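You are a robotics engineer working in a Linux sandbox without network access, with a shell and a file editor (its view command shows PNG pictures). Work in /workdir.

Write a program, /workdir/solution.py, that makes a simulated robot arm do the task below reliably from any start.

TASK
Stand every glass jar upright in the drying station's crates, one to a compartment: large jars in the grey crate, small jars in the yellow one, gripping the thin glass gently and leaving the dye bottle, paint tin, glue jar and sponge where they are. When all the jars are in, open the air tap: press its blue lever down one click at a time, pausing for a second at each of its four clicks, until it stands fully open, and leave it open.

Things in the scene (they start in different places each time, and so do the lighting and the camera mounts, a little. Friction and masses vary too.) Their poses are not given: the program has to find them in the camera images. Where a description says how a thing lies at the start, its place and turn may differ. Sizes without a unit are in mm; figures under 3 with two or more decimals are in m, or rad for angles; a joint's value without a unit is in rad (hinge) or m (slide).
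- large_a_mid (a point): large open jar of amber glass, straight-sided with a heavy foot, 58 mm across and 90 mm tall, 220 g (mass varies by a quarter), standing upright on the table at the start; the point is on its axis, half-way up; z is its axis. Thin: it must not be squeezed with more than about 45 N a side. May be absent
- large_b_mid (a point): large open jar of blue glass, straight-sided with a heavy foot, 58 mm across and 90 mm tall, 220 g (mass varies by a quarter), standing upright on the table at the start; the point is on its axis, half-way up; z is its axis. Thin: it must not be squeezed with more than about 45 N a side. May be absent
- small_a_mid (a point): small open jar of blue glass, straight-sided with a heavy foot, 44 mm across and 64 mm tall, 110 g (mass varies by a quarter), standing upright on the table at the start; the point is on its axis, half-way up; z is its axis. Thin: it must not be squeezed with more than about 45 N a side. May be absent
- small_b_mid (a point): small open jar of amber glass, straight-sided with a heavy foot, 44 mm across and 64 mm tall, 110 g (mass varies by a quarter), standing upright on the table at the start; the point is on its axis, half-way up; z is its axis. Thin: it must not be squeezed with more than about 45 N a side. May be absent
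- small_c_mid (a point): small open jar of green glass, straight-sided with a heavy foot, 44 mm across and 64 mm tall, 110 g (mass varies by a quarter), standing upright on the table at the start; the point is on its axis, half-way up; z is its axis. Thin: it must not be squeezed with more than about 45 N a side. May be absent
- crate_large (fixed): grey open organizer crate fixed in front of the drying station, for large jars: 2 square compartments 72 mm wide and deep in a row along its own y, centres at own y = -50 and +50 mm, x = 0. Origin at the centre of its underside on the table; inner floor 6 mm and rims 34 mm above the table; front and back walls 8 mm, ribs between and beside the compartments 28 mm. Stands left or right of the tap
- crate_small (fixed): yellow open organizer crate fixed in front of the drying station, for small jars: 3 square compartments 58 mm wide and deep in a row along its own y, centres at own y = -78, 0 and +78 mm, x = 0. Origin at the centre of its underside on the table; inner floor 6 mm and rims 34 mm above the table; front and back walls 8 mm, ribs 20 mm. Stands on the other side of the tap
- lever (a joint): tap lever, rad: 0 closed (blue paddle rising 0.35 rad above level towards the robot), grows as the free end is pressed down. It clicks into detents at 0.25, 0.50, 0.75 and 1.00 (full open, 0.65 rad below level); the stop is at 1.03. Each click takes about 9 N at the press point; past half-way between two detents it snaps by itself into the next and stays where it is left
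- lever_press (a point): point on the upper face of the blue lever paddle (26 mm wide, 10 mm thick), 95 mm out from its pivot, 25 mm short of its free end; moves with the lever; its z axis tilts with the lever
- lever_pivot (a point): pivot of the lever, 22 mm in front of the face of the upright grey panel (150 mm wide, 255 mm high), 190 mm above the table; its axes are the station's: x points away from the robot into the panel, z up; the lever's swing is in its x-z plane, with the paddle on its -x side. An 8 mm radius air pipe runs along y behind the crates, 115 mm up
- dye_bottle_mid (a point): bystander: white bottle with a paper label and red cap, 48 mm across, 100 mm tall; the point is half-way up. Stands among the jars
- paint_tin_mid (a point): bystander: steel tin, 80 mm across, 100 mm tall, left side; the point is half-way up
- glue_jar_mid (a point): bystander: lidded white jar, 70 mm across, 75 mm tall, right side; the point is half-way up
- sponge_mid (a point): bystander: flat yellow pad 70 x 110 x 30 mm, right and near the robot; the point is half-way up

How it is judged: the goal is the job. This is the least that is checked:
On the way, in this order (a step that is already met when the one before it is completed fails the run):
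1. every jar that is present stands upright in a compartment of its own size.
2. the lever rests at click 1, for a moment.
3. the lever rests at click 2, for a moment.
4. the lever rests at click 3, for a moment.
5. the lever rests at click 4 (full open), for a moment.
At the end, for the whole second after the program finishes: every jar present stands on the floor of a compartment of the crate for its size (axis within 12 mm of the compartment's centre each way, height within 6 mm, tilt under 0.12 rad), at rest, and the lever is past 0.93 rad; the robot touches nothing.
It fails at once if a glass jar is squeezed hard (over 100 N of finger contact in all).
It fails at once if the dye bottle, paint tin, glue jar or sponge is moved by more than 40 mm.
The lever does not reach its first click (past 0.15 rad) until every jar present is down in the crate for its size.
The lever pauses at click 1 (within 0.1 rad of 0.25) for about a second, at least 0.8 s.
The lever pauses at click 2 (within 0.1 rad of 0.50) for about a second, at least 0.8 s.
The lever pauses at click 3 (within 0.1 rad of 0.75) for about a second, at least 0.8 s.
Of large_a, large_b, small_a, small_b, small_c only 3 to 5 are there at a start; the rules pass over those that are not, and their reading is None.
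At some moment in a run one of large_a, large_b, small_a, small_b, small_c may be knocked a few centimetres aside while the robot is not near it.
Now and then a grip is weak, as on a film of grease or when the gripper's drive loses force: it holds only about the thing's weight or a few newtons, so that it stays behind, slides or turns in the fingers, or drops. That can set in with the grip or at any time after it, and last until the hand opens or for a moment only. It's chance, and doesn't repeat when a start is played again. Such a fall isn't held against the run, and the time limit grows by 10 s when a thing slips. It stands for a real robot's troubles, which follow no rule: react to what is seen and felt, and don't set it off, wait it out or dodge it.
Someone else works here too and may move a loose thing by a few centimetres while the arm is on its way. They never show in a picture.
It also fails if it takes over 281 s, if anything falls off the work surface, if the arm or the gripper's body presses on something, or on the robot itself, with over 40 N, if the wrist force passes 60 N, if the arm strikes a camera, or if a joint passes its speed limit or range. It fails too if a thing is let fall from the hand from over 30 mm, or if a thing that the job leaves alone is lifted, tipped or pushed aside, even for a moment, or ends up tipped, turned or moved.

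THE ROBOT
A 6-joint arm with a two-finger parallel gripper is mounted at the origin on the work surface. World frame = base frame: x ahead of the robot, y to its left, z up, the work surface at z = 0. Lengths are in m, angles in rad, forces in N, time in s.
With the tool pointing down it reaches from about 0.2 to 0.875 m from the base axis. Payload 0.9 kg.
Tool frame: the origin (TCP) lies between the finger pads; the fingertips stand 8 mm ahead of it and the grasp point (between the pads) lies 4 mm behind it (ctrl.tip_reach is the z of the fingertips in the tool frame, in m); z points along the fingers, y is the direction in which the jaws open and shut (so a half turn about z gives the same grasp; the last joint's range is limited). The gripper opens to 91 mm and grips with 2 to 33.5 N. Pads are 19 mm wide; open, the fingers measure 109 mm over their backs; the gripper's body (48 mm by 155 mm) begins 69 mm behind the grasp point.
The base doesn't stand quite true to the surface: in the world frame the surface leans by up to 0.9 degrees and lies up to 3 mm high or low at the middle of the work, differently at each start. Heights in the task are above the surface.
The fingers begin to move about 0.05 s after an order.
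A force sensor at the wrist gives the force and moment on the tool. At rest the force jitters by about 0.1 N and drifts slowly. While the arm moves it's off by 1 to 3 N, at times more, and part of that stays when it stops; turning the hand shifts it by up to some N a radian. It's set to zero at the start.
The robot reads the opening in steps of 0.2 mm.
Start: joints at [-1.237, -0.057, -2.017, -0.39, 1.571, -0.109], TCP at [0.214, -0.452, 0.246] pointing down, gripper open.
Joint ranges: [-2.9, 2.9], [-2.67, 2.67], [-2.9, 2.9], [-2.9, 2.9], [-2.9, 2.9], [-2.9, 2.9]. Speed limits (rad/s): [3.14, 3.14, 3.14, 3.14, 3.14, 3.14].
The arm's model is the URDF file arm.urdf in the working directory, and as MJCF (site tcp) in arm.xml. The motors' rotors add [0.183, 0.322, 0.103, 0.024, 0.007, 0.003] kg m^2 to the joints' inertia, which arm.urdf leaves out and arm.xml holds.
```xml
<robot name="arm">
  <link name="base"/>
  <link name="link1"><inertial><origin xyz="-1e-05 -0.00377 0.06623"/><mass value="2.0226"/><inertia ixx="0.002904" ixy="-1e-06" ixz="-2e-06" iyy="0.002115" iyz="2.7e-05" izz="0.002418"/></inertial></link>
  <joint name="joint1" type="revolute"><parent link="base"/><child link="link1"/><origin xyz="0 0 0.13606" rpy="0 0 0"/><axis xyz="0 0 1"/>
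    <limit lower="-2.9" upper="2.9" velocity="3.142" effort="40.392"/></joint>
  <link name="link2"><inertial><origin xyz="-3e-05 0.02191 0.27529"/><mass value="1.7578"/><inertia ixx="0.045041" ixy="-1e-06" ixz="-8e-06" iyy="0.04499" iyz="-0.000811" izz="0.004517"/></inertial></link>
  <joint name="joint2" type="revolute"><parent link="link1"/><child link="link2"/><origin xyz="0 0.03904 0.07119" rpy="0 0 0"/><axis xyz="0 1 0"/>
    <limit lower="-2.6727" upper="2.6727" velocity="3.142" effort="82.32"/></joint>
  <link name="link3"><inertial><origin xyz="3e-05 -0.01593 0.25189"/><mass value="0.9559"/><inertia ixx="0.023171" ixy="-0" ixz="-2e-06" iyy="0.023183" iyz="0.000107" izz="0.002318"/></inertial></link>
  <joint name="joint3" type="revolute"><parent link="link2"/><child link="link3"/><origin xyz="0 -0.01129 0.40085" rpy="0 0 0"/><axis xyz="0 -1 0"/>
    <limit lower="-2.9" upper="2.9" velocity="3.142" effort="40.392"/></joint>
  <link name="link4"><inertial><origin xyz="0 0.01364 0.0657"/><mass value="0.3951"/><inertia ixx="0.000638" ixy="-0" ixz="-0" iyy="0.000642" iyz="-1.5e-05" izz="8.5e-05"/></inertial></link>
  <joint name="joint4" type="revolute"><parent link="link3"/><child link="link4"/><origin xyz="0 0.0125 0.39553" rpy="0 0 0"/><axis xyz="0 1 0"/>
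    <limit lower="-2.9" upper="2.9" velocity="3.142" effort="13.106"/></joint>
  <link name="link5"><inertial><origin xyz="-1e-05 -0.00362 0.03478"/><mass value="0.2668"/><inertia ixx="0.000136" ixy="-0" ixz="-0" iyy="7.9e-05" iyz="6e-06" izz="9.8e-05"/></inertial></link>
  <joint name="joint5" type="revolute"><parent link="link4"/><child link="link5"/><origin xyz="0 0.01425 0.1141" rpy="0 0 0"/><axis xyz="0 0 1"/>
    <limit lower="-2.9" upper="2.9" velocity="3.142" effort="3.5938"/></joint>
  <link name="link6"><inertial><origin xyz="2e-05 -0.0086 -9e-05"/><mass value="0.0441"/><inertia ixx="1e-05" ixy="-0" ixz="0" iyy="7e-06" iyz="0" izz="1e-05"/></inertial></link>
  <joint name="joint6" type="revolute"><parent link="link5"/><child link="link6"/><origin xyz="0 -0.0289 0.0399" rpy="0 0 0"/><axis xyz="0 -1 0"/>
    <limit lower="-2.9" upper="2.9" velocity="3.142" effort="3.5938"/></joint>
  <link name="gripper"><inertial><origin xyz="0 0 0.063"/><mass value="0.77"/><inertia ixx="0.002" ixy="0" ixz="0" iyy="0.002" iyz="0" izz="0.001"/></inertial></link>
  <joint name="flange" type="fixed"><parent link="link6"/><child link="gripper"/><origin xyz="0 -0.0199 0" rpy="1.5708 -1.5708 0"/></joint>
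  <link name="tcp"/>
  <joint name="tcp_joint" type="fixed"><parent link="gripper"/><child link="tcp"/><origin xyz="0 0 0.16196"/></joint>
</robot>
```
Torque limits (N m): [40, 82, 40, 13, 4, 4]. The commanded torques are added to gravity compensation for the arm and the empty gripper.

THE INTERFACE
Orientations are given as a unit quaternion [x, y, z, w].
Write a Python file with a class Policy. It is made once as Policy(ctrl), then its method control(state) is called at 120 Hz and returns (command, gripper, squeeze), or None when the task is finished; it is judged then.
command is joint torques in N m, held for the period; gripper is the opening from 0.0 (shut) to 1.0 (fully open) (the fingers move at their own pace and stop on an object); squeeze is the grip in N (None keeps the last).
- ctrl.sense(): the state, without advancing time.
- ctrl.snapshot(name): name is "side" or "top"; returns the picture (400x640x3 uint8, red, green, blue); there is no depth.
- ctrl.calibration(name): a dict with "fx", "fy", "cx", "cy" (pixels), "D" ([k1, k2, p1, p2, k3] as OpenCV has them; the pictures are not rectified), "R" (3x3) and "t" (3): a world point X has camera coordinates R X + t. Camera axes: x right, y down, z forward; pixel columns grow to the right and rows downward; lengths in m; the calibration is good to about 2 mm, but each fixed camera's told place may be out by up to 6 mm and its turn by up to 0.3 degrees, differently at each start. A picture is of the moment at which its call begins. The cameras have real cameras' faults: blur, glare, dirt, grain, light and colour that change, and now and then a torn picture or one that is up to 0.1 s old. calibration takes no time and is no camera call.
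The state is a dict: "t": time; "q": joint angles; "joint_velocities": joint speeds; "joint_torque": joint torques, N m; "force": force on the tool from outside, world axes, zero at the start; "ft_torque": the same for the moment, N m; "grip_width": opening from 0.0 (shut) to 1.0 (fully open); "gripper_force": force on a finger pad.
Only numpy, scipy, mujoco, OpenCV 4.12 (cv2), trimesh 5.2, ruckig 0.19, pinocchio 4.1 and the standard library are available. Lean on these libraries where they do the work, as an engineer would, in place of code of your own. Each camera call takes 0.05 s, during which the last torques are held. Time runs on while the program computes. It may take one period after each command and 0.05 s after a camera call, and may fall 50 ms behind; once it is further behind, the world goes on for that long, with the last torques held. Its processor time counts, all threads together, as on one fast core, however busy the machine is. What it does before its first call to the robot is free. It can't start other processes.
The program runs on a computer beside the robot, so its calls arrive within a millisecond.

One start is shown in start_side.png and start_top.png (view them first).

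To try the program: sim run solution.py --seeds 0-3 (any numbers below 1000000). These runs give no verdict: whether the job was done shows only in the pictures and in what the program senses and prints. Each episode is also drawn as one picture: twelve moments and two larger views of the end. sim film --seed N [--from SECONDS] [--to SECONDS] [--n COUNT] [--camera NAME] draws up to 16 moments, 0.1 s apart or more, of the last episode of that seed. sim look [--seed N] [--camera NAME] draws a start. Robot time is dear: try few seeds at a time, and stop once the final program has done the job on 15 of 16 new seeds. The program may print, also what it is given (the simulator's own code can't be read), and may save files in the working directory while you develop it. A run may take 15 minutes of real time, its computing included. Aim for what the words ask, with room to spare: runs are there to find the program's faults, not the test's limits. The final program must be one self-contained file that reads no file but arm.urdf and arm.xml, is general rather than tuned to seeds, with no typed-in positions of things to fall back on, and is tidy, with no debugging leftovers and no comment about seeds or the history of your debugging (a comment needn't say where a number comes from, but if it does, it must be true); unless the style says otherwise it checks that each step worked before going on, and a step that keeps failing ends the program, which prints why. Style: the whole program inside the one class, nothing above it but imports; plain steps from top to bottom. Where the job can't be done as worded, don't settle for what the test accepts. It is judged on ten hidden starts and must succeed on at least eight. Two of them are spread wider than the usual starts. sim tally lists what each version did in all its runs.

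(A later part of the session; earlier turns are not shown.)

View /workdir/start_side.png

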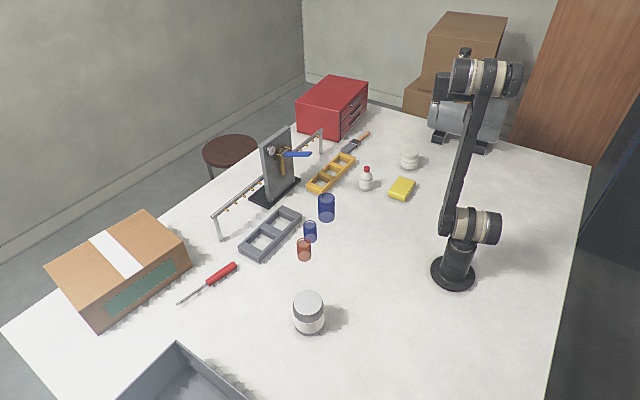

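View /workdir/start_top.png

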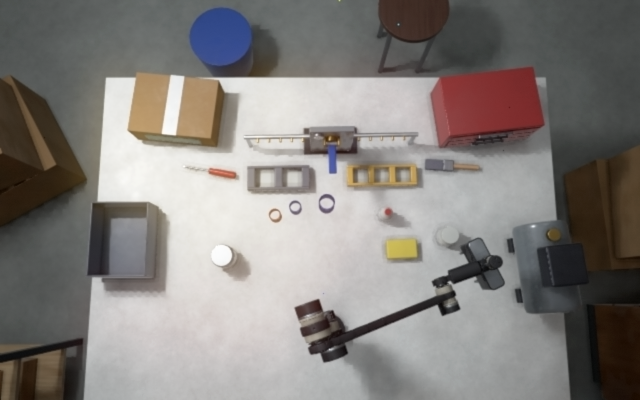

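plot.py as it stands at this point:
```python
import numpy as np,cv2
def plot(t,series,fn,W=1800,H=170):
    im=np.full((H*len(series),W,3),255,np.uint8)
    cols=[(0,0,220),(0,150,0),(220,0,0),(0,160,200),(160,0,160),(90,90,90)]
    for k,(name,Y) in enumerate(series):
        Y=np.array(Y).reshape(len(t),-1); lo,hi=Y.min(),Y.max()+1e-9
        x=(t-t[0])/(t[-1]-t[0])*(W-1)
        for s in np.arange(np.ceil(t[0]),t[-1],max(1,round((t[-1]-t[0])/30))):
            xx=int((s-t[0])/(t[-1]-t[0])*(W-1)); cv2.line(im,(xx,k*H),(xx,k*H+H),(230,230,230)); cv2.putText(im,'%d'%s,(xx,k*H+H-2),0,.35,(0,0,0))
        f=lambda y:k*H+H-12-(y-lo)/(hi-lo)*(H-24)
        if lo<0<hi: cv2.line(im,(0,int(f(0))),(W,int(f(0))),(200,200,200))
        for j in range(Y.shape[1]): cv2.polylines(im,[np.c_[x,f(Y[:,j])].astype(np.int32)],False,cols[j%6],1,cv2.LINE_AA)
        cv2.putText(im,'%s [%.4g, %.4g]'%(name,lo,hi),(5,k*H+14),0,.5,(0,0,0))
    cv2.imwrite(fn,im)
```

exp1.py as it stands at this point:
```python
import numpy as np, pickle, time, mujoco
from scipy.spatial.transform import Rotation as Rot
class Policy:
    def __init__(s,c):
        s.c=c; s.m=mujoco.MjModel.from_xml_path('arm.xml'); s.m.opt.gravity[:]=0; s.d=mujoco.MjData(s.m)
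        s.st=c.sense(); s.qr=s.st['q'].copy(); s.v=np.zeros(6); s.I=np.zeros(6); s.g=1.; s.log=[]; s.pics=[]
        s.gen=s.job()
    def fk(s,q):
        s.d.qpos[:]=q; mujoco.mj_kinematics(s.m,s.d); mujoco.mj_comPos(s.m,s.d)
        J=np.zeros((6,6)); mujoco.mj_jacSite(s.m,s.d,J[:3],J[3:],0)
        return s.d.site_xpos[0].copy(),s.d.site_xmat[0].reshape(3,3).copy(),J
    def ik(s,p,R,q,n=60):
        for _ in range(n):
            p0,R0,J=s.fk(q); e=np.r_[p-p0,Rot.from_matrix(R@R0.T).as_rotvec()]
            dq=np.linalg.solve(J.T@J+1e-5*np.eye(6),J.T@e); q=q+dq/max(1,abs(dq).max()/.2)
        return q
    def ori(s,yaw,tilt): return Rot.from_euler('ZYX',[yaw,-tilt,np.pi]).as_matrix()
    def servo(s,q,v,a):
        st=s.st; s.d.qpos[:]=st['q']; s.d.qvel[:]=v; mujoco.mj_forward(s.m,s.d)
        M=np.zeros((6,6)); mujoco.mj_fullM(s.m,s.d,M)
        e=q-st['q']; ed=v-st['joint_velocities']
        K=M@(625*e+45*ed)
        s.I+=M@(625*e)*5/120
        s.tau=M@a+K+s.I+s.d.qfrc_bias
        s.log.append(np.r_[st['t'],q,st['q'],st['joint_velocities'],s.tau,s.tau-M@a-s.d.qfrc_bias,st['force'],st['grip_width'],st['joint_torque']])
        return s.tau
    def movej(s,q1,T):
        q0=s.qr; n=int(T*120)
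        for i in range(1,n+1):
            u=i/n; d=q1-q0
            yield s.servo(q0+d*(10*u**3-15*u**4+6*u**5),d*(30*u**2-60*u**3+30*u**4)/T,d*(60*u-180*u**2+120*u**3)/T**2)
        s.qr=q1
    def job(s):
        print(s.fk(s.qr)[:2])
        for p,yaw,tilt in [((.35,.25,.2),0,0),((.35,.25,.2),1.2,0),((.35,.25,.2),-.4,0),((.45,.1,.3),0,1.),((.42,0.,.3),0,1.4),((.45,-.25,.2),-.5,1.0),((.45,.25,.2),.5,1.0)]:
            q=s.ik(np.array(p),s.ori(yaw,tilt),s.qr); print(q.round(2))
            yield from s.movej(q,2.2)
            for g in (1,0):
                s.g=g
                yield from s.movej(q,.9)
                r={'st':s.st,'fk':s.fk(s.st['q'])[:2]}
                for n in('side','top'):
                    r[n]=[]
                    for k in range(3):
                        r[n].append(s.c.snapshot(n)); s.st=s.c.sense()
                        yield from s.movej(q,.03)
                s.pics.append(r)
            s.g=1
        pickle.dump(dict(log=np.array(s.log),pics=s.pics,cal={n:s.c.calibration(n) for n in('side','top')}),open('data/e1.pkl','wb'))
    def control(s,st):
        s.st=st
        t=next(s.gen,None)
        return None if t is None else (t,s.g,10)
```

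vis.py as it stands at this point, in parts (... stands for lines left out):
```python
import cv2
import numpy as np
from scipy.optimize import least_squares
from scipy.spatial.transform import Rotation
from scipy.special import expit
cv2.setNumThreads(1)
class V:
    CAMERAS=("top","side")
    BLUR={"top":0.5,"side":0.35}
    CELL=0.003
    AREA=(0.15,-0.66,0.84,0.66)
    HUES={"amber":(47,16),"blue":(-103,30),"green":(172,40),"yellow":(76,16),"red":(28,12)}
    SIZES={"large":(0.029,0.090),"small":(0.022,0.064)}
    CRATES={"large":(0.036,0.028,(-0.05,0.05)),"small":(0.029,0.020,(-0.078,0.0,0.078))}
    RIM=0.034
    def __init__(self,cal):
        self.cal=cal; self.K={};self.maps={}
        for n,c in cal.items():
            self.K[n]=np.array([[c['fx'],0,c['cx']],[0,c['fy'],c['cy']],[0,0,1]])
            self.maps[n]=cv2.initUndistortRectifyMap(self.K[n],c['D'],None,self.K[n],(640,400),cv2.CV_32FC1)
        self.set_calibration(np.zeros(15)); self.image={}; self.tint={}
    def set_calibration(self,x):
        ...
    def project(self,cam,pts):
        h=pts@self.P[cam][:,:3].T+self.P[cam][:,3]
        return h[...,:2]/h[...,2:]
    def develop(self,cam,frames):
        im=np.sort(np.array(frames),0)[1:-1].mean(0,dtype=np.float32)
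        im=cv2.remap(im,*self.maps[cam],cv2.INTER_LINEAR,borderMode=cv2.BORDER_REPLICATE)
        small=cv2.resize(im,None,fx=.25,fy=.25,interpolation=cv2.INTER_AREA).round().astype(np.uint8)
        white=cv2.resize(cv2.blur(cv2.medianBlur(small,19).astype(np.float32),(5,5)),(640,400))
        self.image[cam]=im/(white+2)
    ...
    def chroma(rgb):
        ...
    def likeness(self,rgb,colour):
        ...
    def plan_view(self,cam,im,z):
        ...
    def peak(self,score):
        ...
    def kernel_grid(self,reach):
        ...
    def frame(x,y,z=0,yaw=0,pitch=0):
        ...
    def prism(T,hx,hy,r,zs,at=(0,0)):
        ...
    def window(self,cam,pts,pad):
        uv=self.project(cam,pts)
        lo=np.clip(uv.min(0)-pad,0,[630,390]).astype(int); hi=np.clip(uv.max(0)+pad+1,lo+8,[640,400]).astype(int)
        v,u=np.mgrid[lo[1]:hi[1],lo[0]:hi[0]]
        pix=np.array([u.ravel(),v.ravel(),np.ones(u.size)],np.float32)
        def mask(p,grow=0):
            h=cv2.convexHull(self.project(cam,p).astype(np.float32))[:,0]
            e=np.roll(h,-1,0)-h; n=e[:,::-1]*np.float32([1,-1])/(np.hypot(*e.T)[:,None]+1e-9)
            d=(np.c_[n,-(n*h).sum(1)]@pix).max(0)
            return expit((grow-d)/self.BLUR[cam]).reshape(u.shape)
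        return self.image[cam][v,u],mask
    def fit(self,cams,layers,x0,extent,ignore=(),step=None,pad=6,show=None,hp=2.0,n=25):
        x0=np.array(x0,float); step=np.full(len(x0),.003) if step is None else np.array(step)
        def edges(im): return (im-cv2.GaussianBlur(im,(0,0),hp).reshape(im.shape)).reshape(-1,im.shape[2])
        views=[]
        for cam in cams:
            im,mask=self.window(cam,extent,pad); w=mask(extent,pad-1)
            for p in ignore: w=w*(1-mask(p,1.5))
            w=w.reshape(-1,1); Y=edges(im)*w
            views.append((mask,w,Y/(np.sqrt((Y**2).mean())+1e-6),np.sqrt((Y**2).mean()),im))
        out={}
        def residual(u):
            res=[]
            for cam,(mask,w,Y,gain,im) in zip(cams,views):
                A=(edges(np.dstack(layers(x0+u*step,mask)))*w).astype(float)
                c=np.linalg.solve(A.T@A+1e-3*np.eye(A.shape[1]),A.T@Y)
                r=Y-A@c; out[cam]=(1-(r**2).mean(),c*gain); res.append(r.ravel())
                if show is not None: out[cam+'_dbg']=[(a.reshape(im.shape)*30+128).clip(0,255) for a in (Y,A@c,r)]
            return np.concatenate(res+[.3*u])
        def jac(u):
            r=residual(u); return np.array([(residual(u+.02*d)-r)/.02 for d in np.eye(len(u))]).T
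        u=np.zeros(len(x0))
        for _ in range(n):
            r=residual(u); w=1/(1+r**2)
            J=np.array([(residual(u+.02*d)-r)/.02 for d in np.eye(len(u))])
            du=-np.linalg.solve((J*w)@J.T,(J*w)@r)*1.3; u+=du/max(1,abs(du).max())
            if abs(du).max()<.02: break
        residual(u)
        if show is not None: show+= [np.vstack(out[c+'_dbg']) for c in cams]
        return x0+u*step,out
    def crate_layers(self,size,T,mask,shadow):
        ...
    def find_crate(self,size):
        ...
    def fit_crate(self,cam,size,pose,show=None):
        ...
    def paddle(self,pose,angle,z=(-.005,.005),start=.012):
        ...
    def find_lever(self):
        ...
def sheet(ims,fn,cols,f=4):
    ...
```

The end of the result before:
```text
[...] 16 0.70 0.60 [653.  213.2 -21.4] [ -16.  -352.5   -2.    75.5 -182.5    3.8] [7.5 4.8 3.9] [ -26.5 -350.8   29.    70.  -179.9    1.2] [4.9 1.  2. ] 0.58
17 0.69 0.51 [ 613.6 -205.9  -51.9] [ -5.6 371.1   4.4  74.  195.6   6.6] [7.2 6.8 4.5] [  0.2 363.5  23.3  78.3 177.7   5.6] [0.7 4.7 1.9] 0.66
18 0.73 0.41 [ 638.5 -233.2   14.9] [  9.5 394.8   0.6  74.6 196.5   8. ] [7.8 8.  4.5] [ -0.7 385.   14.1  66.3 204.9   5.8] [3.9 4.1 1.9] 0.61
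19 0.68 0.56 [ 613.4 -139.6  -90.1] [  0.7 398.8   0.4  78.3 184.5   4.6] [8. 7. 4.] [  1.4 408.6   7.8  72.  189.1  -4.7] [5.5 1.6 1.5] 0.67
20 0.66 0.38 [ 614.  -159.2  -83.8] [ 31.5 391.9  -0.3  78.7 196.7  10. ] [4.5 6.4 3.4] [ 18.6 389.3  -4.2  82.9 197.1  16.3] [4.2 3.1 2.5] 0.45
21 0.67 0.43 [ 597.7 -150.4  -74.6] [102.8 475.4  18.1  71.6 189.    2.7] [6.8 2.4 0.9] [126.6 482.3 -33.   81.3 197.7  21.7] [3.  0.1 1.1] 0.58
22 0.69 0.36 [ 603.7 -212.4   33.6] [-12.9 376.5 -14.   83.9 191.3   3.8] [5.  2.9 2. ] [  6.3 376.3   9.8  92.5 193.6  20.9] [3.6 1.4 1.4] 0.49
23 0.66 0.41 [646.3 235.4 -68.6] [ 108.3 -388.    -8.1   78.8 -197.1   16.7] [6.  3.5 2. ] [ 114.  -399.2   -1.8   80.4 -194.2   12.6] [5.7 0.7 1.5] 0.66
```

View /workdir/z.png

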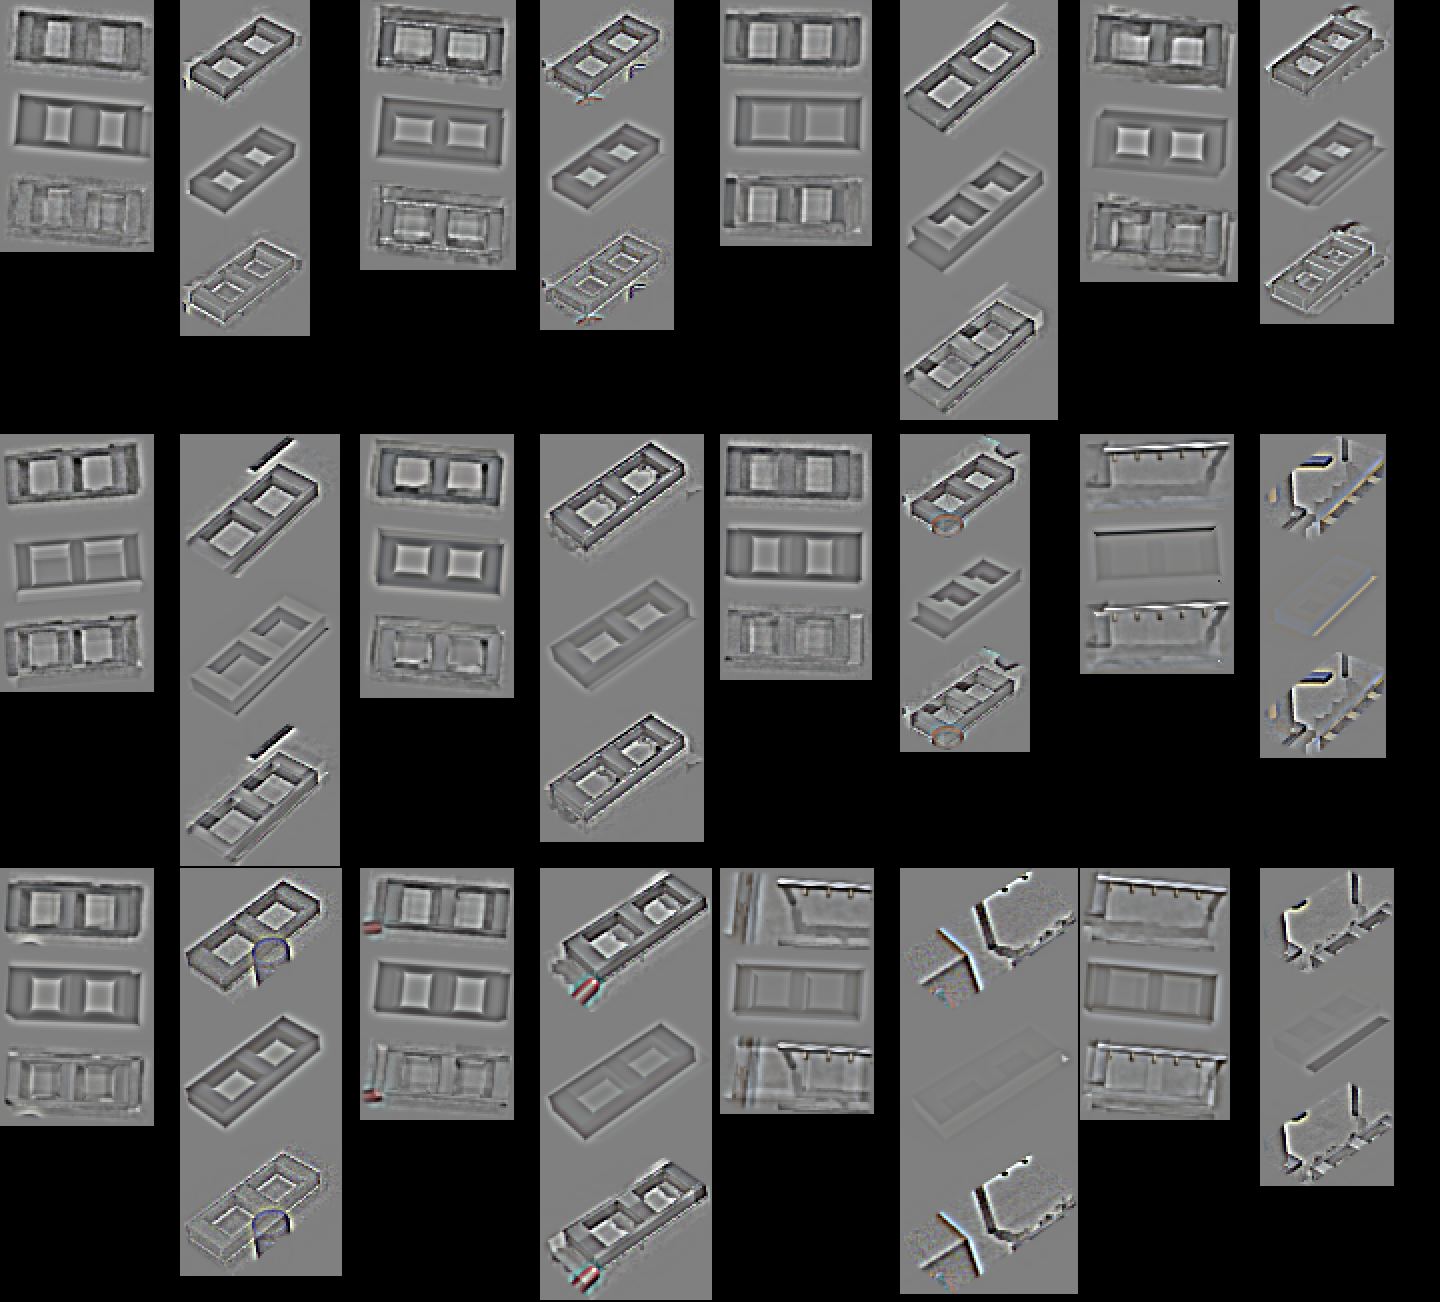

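```bash
cd /workdir; python - <<'E'
s=open('exp1.py').read()
a=s.index("        K=M@"); b=s.index("        s.log.append")
s=s[:a]+"""        B=np.array([1,1.5,1.6,.7,.26,.3]); C=np.array([.6,1.4,.67,.3,.06,.055])
        K=M@(625*e)+25*B*e
        s.I+=K*5/120*(abs(e)>2e-4)
        s.tau=M@(a+45*ed)+K+s.I+s.d.qfrc_bias+.8*(B*v+C*np.tanh(v/.01))
"""+s[b:]
a=s.index("    def job"); b=s.index("    def control")
s=s[:a]+"""    def shot(s,k):
        r={'st':s.st,'fk':s.fk(s.st['q'])[:2],'side':[],'top':[]}
        yield np.zeros(6)
        for i in range(k):
            for n in('side','top'): r[n].append(s.c.snapshot(n))
        s.st=s.c.sense(); r['fk2']=s.fk(s.st['q'])[:2]; s.pics.append(r)
    def job(s):
        q=s.ik(np.array([.1,-.45,.25]),s.ori(-1.35,0),s.qr)
        yield from s.movej(q,.8)
        yield from s.movej(q,.2)
        yield from s.shot(5)
        for p,yaw in [((.46,-.25,.17),-.3),((.33,-.03,.16),.4),((.27,.22,.16),.3),((.33,.42,.16),.7),((.48,.26,.17),.3)]:
            q=s.ik(np.array(p),s.ori(yaw,0),s.qr)
            yield from s.movej(q,1.3)
            yield from s.movej(q,.25)
            yield from s.shot(3)
        pickle.dump(dict(log=np.array(s.log),pics=s.pics,cal={n:s.c.calibration(n) for n in('side','top')}),open('data/c_%d.pkl'%time.time_ns(),'wb'))
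"""+s[b:]
open('exp2.py','w').write(s)
E
time sim run exp2.py --seeds 24-38,2 | grep -v drawn
cat > a2.py <<'E'
import pickle,glob,numpy as np
from plot import plot
F=sorted(glob.glob('data/c_*'))
for f in F:
    d=pickle.load(open(f,'rb')); print(np.round([np.linalg.norm(r['fk'][0]-r['fk2'][0])*1000 for r in d['pics']],2),abs(d['log'][:,1:7]-d['log'][:,7:13]).max(0).round(4))
L=d['log']; t=L[:,0];e=L[:,1:7]-L[:,7:13]
plot(t,[('e123',e[:,:3]),('e456',e[:,3:]),('v',L[:,13:19]),('fb123',L[:,25:28]),('fb456',L[:,28:31]),('F',L[:,31:34])],'p.png')
E
python a2.py
```

View /workdir/p.png

```text
seed 24: ran (12.1 s)
  peaks (forces smoothed over 0.04 s; joint_speed as a share of its limit): {'wrist_N': 1.53, 'joint_speed': 0.41}; upsets: ['large_a was moved 35 mm at 3.7 s']
seed 25: ran (12.1 s)
  peaks (forces smoothed over 0.04 s; joint_speed as a share of its limit): {'wrist_N': 1.48, 'joint_speed': 0.42}
seed 26: ran (12.16 s, 0.06 s of it while the program computed)
  peaks (forces smoothed over 0.04 s; joint_speed as a share of its limit): {'wrist_N': 1.46, 'joint_speed': 0.42}
seed 27: ran (12.1 s)
  peaks (forces smoothed over 0.04 s; joint_speed as a share of its limit): {'wrist_N': 1.53, 'joint_speed': 0.41}; upsets: ['large_a was moved 32 mm at 7.6 s']
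seed 28: ran (12.1 s)
  peaks (forces smoothed over 0.04 s; joint_speed as a share of its limit): {'wrist_N': 1.47, 'joint_speed': 0.41}
seed 29: ran (12.16 s, 0.06 s of it while the program computed)
  peaks (forces smoothed over 0.04 s; joint_speed as a share of its limit): {'wrist_N': 1.42, 'joint_speed': 0.42}
seed 30: ran (12.1 s)
  peaks (forces smoothed over 0.04 s; joint_speed as a share of its limit): {'wrist_N': 1.59, 'joint_speed': 0.42}
seed 31: ran (12.1 s)
  peaks (forces smoothed over 0.04 s; joint_speed as a share of its limit): {'wrist_N': 1.38, 'joint_speed': 0.41}; upsets: ['large_b was moved 18 mm at 3.8 s']
seed 32: ran (12.15 s, 0.05 s of it while the program computed)
  peaks (forces smoothed over 0.04 s; joint_speed as a share of its limit): {'wrist_N': 1.49, 'joint_speed': 0.42}
seed 33: ran (12.1 s)
  peaks (forces smoothed over 0.04 s; joint_speed as a share of its limit): {'wrist_N': 1.45, 'joint_speed': 0.42}; upsets: ['large_a was moved 18 mm at 2.7 s']
seed 34: ran (12.16 s, 0.06 s of it while the program computed)
  peaks (forces smoothed over 0.04 s; joint_speed as a share of its limit): {'wrist_N': 1.36, 'joint_speed': 0.41}
seed 35: ran (12.1 s)
  peaks (forces smoothed over 0.04 s; joint_speed as a share of its limit): {'wrist_N': 1.37, 'joint_speed': 0.41}; upsets: ['small_a was moved 22 mm at 2.3 s']
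seed 36: ran (12.16 s, 0.06 s of it while the program computed)
  peaks (forces smoothed over 0.04 s; joint_speed as a share of its limit): {'wrist_N': 1.47, 'joint_speed': 0.42}
seed 37: ran (12.1 s)
  peaks (forces smoothed over 0.04 s; joint_speed as a share of its limit): {'wrist_N': 1.4, 'joint_speed': 0.42}
seed 38: ran (12.1 s)
  peaks (forces smoothed over 0.04 s; joint_speed as a share of its limit): {'wrist_N': 1.49, 'joint_speed': 0.42}; upsets: ['large_a was moved 34 mm at 2.4 s']
seed 2: ran (12.1 s)
  peaks (forces smoothed over 0.04 s; joint_speed as a share of its limit): {'wrist_N': 1.49, 'joint_speed': 0.41}; upsets: ['large_b was moved 19 mm at 5.8 s']
16 run
[0.01 0.4  0.14 0.05 0.05 0.04] [0.0024 0.0031 0.0038 0.0041 0.0073 0.0051]
[0.05 0.02 0.01 0.01 0.02 0.04] [0.0041 0.0031 0.0038 0.0041 0.0069 0.0034]
[0.04 0.02 0.01 0.01 1.03 1.92] [0.0042 0.0031 0.0039 0.0041 0.007  0.0034]
[0.02 0.62 0.03 0.01 0.01 2.65] [0.0024 0.0031 0.0038 0.0039 0.007  0.0047]
[0.03 0.75 0.01 0.09 0.51 0.02] [0.0034 0.0032 0.0038 0.004  0.007  0.0054]
[0.04 1.98 0.31 0.02 0.61 0.01] [0.004  0.0032 0.0038 0.0039 0.0069 0.0053]
[0.07 0.03 0.01 0.29 0.22 0.02] [0.0042 0.0032 0.0038 0.004  0.0069 0.0037]
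[0.09 0.03 0.02 0.51 0.48 0.07] [0.0041 0.0032 0.0038 0.004  0.0069 0.0039]
[0.03 0.1  0.01 0.03 0.02 1.52] [0.0023 0.0031 0.0038 0.0039 0.0069 0.0034]
[0.08 0.02 0.04 0.07 0.84 0.01] [0.0041 0.0031 0.0038 0.0042 0.007  0.0041]
[0.04 0.48 0.01 0.03 0.01 2.4 ] [0.0024 0.0031 0.0037 0.0039 0.0072 0.0047]
[0.01 0.01 0.02 0.01 0.02 0.56] [0.0022 0.0031 0.0039 0.0038 0.007  0.0034]
[0.02 0.1  0.02 0.01 0.01 2.13] [0.0024 0.0031 0.0039 0.004  0.0072 0.0041]
[0.18 0.01 0.02 0.02 0.01 0.47] [0.0042 0.0032 0.0037 0.0041 0.007  0.0036]
[0.04 0.16 0.01 0.   0.59 0.01] [0.0038 0.0031 0.0038 0.0041 0.0068 0.0052]
[0.01 0.84 0.01 0.47 0.2  0.03] [0.0035 0.0031 0.0038 0.0039 0.0071 0.0049]

real	1m24.734s
user	0m0.022s
sys	0m0.004s
```

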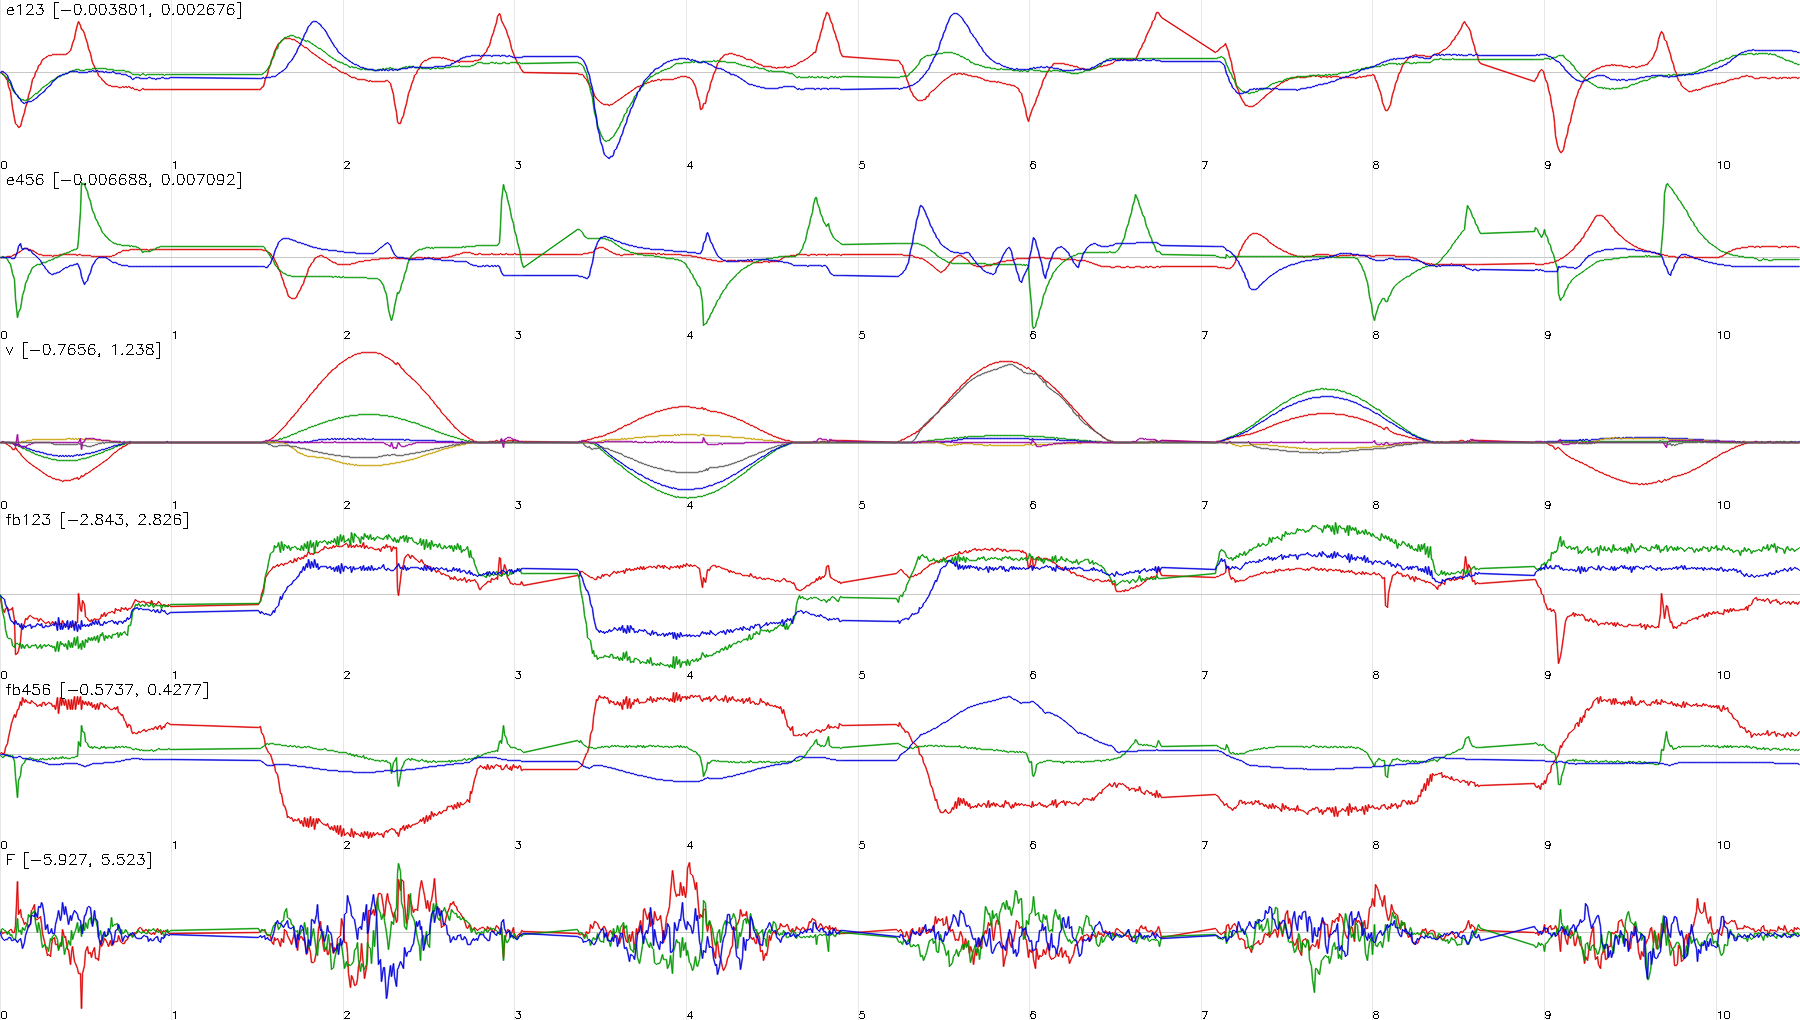

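```bash
cd /workdir; python - <<'E'
s=open('vis.py').read()
s=s.replace('BLUR={"top":0.5,"side":0.35}','BLUR={"top":0.5,"side":0.45}')
s=s.replace("        small=cv2","        if cam=='side': im=cv2.GaussianBlur(im,(0,0),.7)\n        small=cv2")
open('vis.py','w').write(s)
E
cat > t2.py <<'E'
import pickle,glob,time,mujoco,sys
from vis import *
np.set_printoptions(precision=1,suppress=True,linewidth=200)
m=mujoco.MjModel.from_xml_path('arm.xml');dd=mujoco.MjData(m)
def frames(q):
    dd.qpos[:]=q;mujoco.mj_kinematics(m,dd)
    T=np.eye(4);T[:3,:3]=dd.site_xmat[0].reshape(3,3);T[:3,3]=dd.site_xpos[0]
    W=np.eye(4);W[:3,:3]=dd.xmat[4].reshape(3,3);W[:3,3]=dd.xpos[5]
    return T,W
D=[pickle.load(open(f,'rb')) for f in sorted(glob.glob('data/c_*.pkl'))]
show=[];dims=[]
for i,d in enumerate(D[:8]):
    v=V(d['cal'])
    for r in d['pics'][1:]:
        T,W=frames(r['st']['q']); T[:3,3]=(r['fk'][0]+r['fk2'][0])/2
        for n in v.CAMERAS: v.develop(n,r[n])
        ign=[v.prism(T,.022,.022,.022,[-.162,-.24]),v.prism(W,.024,.024,.024,[-.12,.04])]
        for cam in v.CAMERAS:
            ax=d['cal'][cam]['R'][:2]
            def L(x,mask):
                S=T.copy();S[:3,3]+=x[:2]@ax
                hx,hy,rr,z0,z1,ins=x[2:] if len(x)>2 else base
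                return [mask(v.prism(S,hx,hy,rr,[z0,z1])),mask(v.prism(S,hx-ins,hy-ins,rr-ins,[z1]))]
            base=[.024,.0775,.012,-.073,-.162,.002]
            ext=v.prism(T,.024,.0775,0,[-.073,-.162])
            x,q=v.fit([cam],L,[0,0],ext,ign,hp=5,pad=9)
            x,q=v.fit([cam],L,[*x,*base],ext,ign,show=show if i<3 else None,pad=9)
            dims.append(np.r_[x*1000,q[cam][0]*10])
dims=np.array(dims).reshape(-1,5,2,9)
print(dims[:3,:,0],dims[:3,:,1]);print(np.median(dims,0).transpose(1,0,2))
sheet(show,'z.png',10,2)
E
export OMP_NUM_THREADS=1 OPENBLAS_NUM_THREADS=1; python t2.py
```

View /workdir/z.png

```text
[[[  -2.9    8.8   24.2   76.3   14.9  -92.9 -162.4    3.4    7.5]
  [  -2.4    8.    23.7   76.2   13.5 -147.8 -163.7    2.4    7.1]
  [  -7.5    3.9   24.8   79.1   14.3  -84.5 -106.2    3.1    9. ]
  [ -11.5    1.8   24.9   78.5   14.4  -49.6 -116.7    4.5    7.9]
  [  -9.    -5.6   25.9   79.3   16.   -24.   -95.5    4.1    6. ]]

 [[  -7.9    3.2   23.7   76.8   13.9  -75.5 -150.2    3.4    6.6]
  [  -7.3   -0.9   24.5   79.4   14.2  -57.8 -101.3    2.8    7.2]
  [ -14.9    3.2   24.4   79.2   13.3  -68.7 -122.4    2.9    7.4]
  [ -13.5    4.5   25.    77.4   15.6  -75.8 -144.2    3.3    8. ]
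  [ -16.1   -4.2   24.8   79.1   15.7  -35.7 -112.     3.1    6.2]]

 [[   1.9   -3.1   24.7   75.9   14.8 -105.6 -177.5    3.3    4.8]
  [   5.4   -4.5   23.8   76.4   12.8 -122.3 -166.7    3.2    7.5]
  [  -0.    -8.8   24.9   78.9   14.9  -61.1 -110.7    3.4    8.4]
  [  -2.8   -8.8   25.3   78.8   17.1  -52.1 -123.7    3.8    6.9]
  [   0.7  -14.4   25.4   79.8   16.8  -46.  -114.7    4.4    4.3]]] [[[  -5.3    4.2   21.5   73.5   11.4  -80.9 -163.9   -0.7    4. ]
  [  -8.    50.4   20.8   76.8   15.7 -139.  -221.7    2.3    6.1]
  [  -4.3   53.3   21.6   70.9   12.8 -148.  -230.5    2.4    5.4]
  [   4.6   45.7   20.6   74.1   11.2 -147.8 -232.     0.6    3.7]
  [  -1.    -0.9   22.3   77.9   15.5  -73.8 -158.9    1.9    0.7]]

 [[  -1.2   -3.2   23.9   74.6   16.9  -81.1 -161.7    1.3    4.5]
  [  -2.4   -1.1   23.6   97.5   12.8  -84.5 -180.7   -1.     5.5]
  [  -0.3   47.6   21.3   75.    14.9 -148.  -230.5    2.     5.5]
  [   6.    13.9   21.1   84.7   13.3 -111.6 -197.2    2.1    5.1]
  [   2.     2.5   20.7   74.9   11.3  -84.  -166.1    0.3    2.5]]

 [[  -2.3    2.3   30.3   75.1   16.2  -80.2 -157.5    3.5    3.9]
  [   2.4    6.9   21.4   77.3   11.2  -73.6 -163.4    1.2    3.8]
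  [   2.8    4.4   22.3   79.9   14.6  -76.2 -163.8    2.     4.5]
  [   2.6   -7.9   22.7   87.    14.2  -64.8 -156.     2.1    5.6]
  [   3.3    2.3   21.5   77.4   11.9  -70.3 -158.9    0.9    3.3]]]
[[[  -2.5    1.7   24.3   77.    15.3  -85.9 -156.3    3.5    6.3]
  [  -0.5   -2.8   24.1   77.5   13.4 -104.6 -139.     2.7    7.2]
  [  -3.5    2.    24.5   79.    14.6  -74.4 -121.9    3.1    7.7]
  [ -12.5   -0.1   25.4   79.1   16.   -46.1 -115.4    4.     7.4]
  [  -8.9   -8.1   25.5   79.5   16.4  -25.  -100.1    3.9    5.9]]

 [[  -0.6    2.5   21.8   74.8   11.5  -78.5 -162.    -0.6    4. ]
  [  -3.5   27.6   21.1   77.1   12.4  -91.6 -192.1    1.6    5.1]
  [  -2.    49.9   21.4   75.    14.1 -147.3 -230.1    2.     5.5]
  [   5.1   44.2   21.6   74.4   12.  -148.  -231.5    1.7    5.2]
  [   3.9    3.3   21.9   76.1   14.   -83.5 -165.8    1.4    2.9]]]
```

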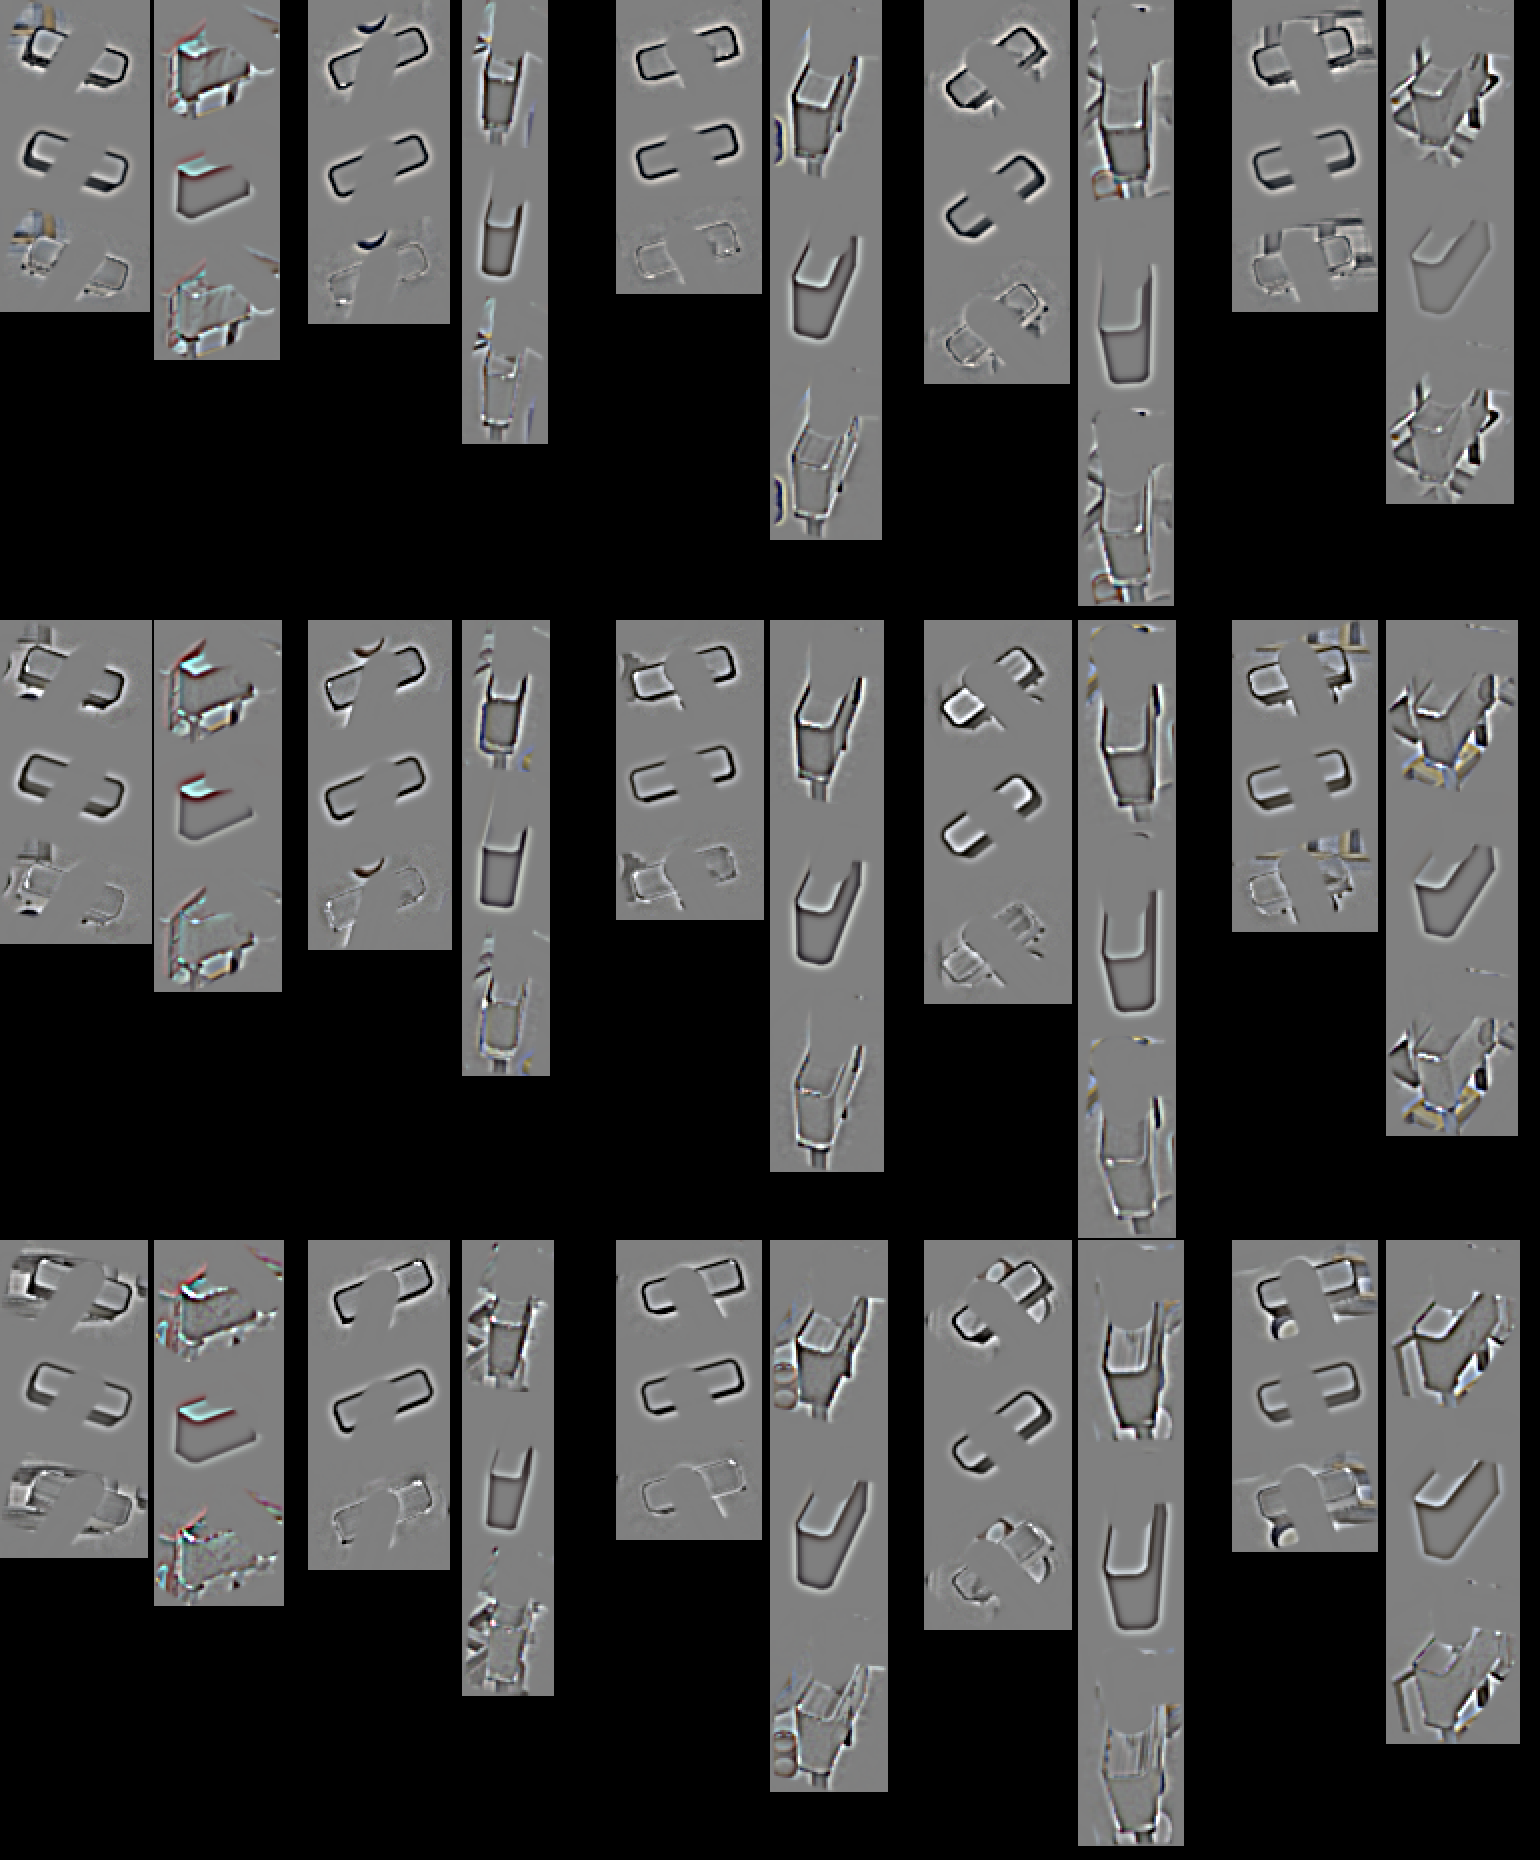

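```bash
cd /workdir; python - <<'E'
s=open('vis.py').read()
s=s.replace("def develop(self,cam,frames):","def develop(self,cam,frames,survey=True):")
s=s.replace("        self.image[cam]=im/(white+2)","""        if survey: self.white[cam]=white+2
        self.image[cam]=im/self.white[cam]
        if survey: self.backdrop[cam]=self.image[cam]""").replace("self.tint={}","self.white={};self.backdrop={}")
s=s.replace("        return self.image[cam][v,u],mask","        mask.backdrop=self.backdrop[cam][v,u]\n        return self.image[cam][v,u],mask")
s=s.replace("x0=np.array(x0,float); step","starts=np.atleast_2d(x0).astype(float); x0=starts.mean(0); step")
s=s.replace("        u=np.zeros(len(x0))","        u=min((starts-x0)/step,key=lambda u:np.log1p(residual(u)**2).sum())")
open('vis.py','w').write(s)
s=open('t2.py').read()
s=s[:s.index("show=[]")]
open('com.py','w').write(s)
E
cat > t2.py <<'E'
from com import *
show=[];dims=[]
for i,d in enumerate(D):
    v=V(d['cal'])
    for n in v.CAMERAS: v.develop(n,d['pics'][0][n])
    for r in d['pics'][1:]:
        T,W=frames(r['st']['q']); T[:3,3]=(r['fk'][0]+r['fk2'][0])/2
        for n in v.CAMERAS: v.develop(n,r[n],False)
        ign=[v.prism(T,.022,.022,.022,[-.162,-.24]),v.prism(W,.024,.024,.024,[-.12,.04]),v.prism(T,.012,.075,0,[-.073,-.062])[:0]][:2]
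        for cam in v.CAMERAS:
            ax=d['cal'][cam]['R'][:2]
            def L(x,mask):
                S=T.copy();S[:3,3]+=x[:2]@ax
                hx,hy,rr,z1,ins=x[2:] if len(x)>2 else base
                b=mask(v.prism(S,hx,hy,rr,[-.073,z1]))
                return [b,mask(v.prism(S,hx-ins,hy-ins,rr-ins,[z1])),mask.backdrop*(1-b[...,None])]
            base=[.023,.0765,.013,-.157,.002]
            ext=v.prism(T,.024,.0775,0,[-.073,-.162])
            x,q=v.fit([cam],L,np.mgrid[-3:4,-3:4].reshape(2,-1).T*.005,ext,ign,pad=9)
            y,q2=v.fit([cam],L,[*x,*base],ext,ign,show=show if i<3 else None,pad=9)
            dims.append(np.r_[x*1000,y*1000,q[cam][0]*10,q2[cam][0]*10])
dims=np.array(dims).reshape(-1,5,2,11)
print(np.median(dims,0).transpose(1,0,2))
for k in (0,1):
  print(np.c_[dims[:,:,k,0],dims[:,:,k,1]])
sheet(show,'z.png',10,2)
E
export OMP_NUM_THREADS=1 OPENBLAS_NUM_THREADS=1; time python t2.py
```

```text
[[[   0.6   -0.5    1.7   -2.7   24.4   77.3   15.  -144.     3.6    7.9    8.3]
  [  -0.4   -0.2    2.    -4.7   24.4   79.2   14.  -102.1    2.8    8.2    8.6]
  [  -3.3    0.6   -6.8   -1.2   24.8   79.4   14.6 -109.1    3.3    8.1    8.7]
  [  -4.1    0.9   -6.    -0.1   24.6   77.6   15.6 -142.9    3.8    7.8    8.3]
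  [  -2.2   -0.    -3.5   -2.2   24.5   77.5   15.4 -144.3    3.6    7.7    8.1]]

 [[   0.1   -2.3   -0.6   -2.1   22.1   74.5   12.8 -156.    -0.8    5.2    5.6]
  [  -0.2   -2.3   -1.1   -2.5   22.3   80.6   15.1 -160.3    2.     7.3    7.9]
  [  -0.    -2.2    0.4   -3.    22.6   79.3   15.6 -155.8    2.4    6.     6.5]
  [  -1.3   -1.7   -1.1    0.6   22.6   76.7   14.6 -158.2    2.1    6.7    7.2]
  [  -0.8   -2.3   -0.7   -2.9   23.3   76.6   16.1 -156.1    2.     6.5    6.8]]]
[[ -0.8  -1.4  -3.9  -4.3  -2.4   7.6   5.9   5.2   5.    4.8]
 [ -8.4  -9.1 -10.6 -10.7 -10.6   3.6   3.9   5.1   6.3   4.8]
 [  6.8   6.1   4.    4.5   4.7  -6.7  -6.9  -5.4  -5.   -5.8]
 [  0.6   1.2  -0.1   0.4   0.3   5.    4.3   5.4   6.2   5.8]
 [ -1.1  -0.3  -2.3  -2.   -2.   -1.   -0.3   1.4   2.7   1.4]
 [  2.1   2.    0.6   0.3   1.4   3.7   2.7   4.    5.9   4.8]
 [ -5.2  -5.3  -8.   -8.4  -6.5  -0.    0.2   2.2   3.6   1.9]
 [ -0.2  -1.1  -4.1  -4.4  -3.1 -10.8 -11.5 -10.8 -10.6 -11.2]
 [  6.3   5.9   3.8   3.8   5.6  -1.1  -1.9  -0.9  -0.3  -1.2]
 [ -8.8 -10.6 -13.2 -13.8 -13.2   0.5   0.7   2.    3.1   1.2]
 [  2.1   0.5  -2.1  -2.4  -1.1   0.1  -0.1  -0.3  -0.6  -1.4]
 [  0.6  -1.1  -3.9  -5.2  -3.4  -2.6  -2.2  -1.5  -0.8  -2.4]
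 [  4.1   3.2   0.6   0.2   1.3   1.1   1.2   2.3   2.1   1.2]
 [  0.6  -0.5  -3.2  -3.9  -2.9 -10.2 -10.3  -9.5  -9.  -10.4]
 [ -3.   -2.8  -4.6  -4.6  -3.5  -5.1  -6.   -5.8  -5.5  -5.8]
 [  1.   -0.1  -3.3  -4.3  -2.1  -5.9  -5.2  -3.7  -1.9  -4.7]]
[[ -3.9  -3.7  -2.2  -2.9  -3.   -2.5  -3.   -2.9  -1.8  -1. ]
 [ -0.2  -0.6   0.3   0.5   0.7  -8.1  -6.8  -5.4  -4.3  -6.2]
 [  3.    2.    2.3   1.6   2.3   0.6   3.2   1.8   1.    1.6]
 [  0.7   0.7  -0.4  -2.1  -1.2  -2.3  -2.2  -1.5  -1.6  -2.1]
 [  0.8   1.    1.    0.5   1.6   4.9   3.9   2.9   2.    3. ]
 [ -6.   -5.6  -4.7  -5.   -5.1  -7.6  -7.6  -6.6  -4.8  -5.5]
 [ -2.6  -1.2  -1.5  -2.3  -1.7  -1.   -0.6   0.1   0.4  -0.5]
 [  3.    3.3   4.    3.6   3.7  -4.2  -2.7  -2.6  -1.7  -2.5]
 [  3.    2.2   1.2  -0.5   1.   -2.3  -2.3  -1.8  -1.8  -2.6]
 [ -3.8  -2.8  -2.6  -3.6  -3.   -1.5  -3.9  -4.   -2.4  -3.3]
 [  3.    2.4   2.7   2.6   3.3   3.2   1.3   0.9   1.3   1.6]
 [  0.7   0.2   0.7   0.6   1.5   3.    3.7   2.4   2.7   3.3]
 [  0.5   0.2   0.6  -0.4  -0.4  -5.1  -3.7  -4.6  -4.4  -4.8]
 [-11.9 -11.2 -10.  -10.   -9.5  -3.   -0.8  -2.6  -1.4  -2.9]
 [ -0.5  -0.5  -1.   -2.7  -1.5  -1.   -1.5  -1.5  -1.3  -2.2]
 [ -4.5  -3.6  -2.9  -3.5  -3.8  -7.4  -5.2  -4.7  -1.8  -4.3]]

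real	0m17.174s
user	0m16.815s
sys	0m0.257s
```

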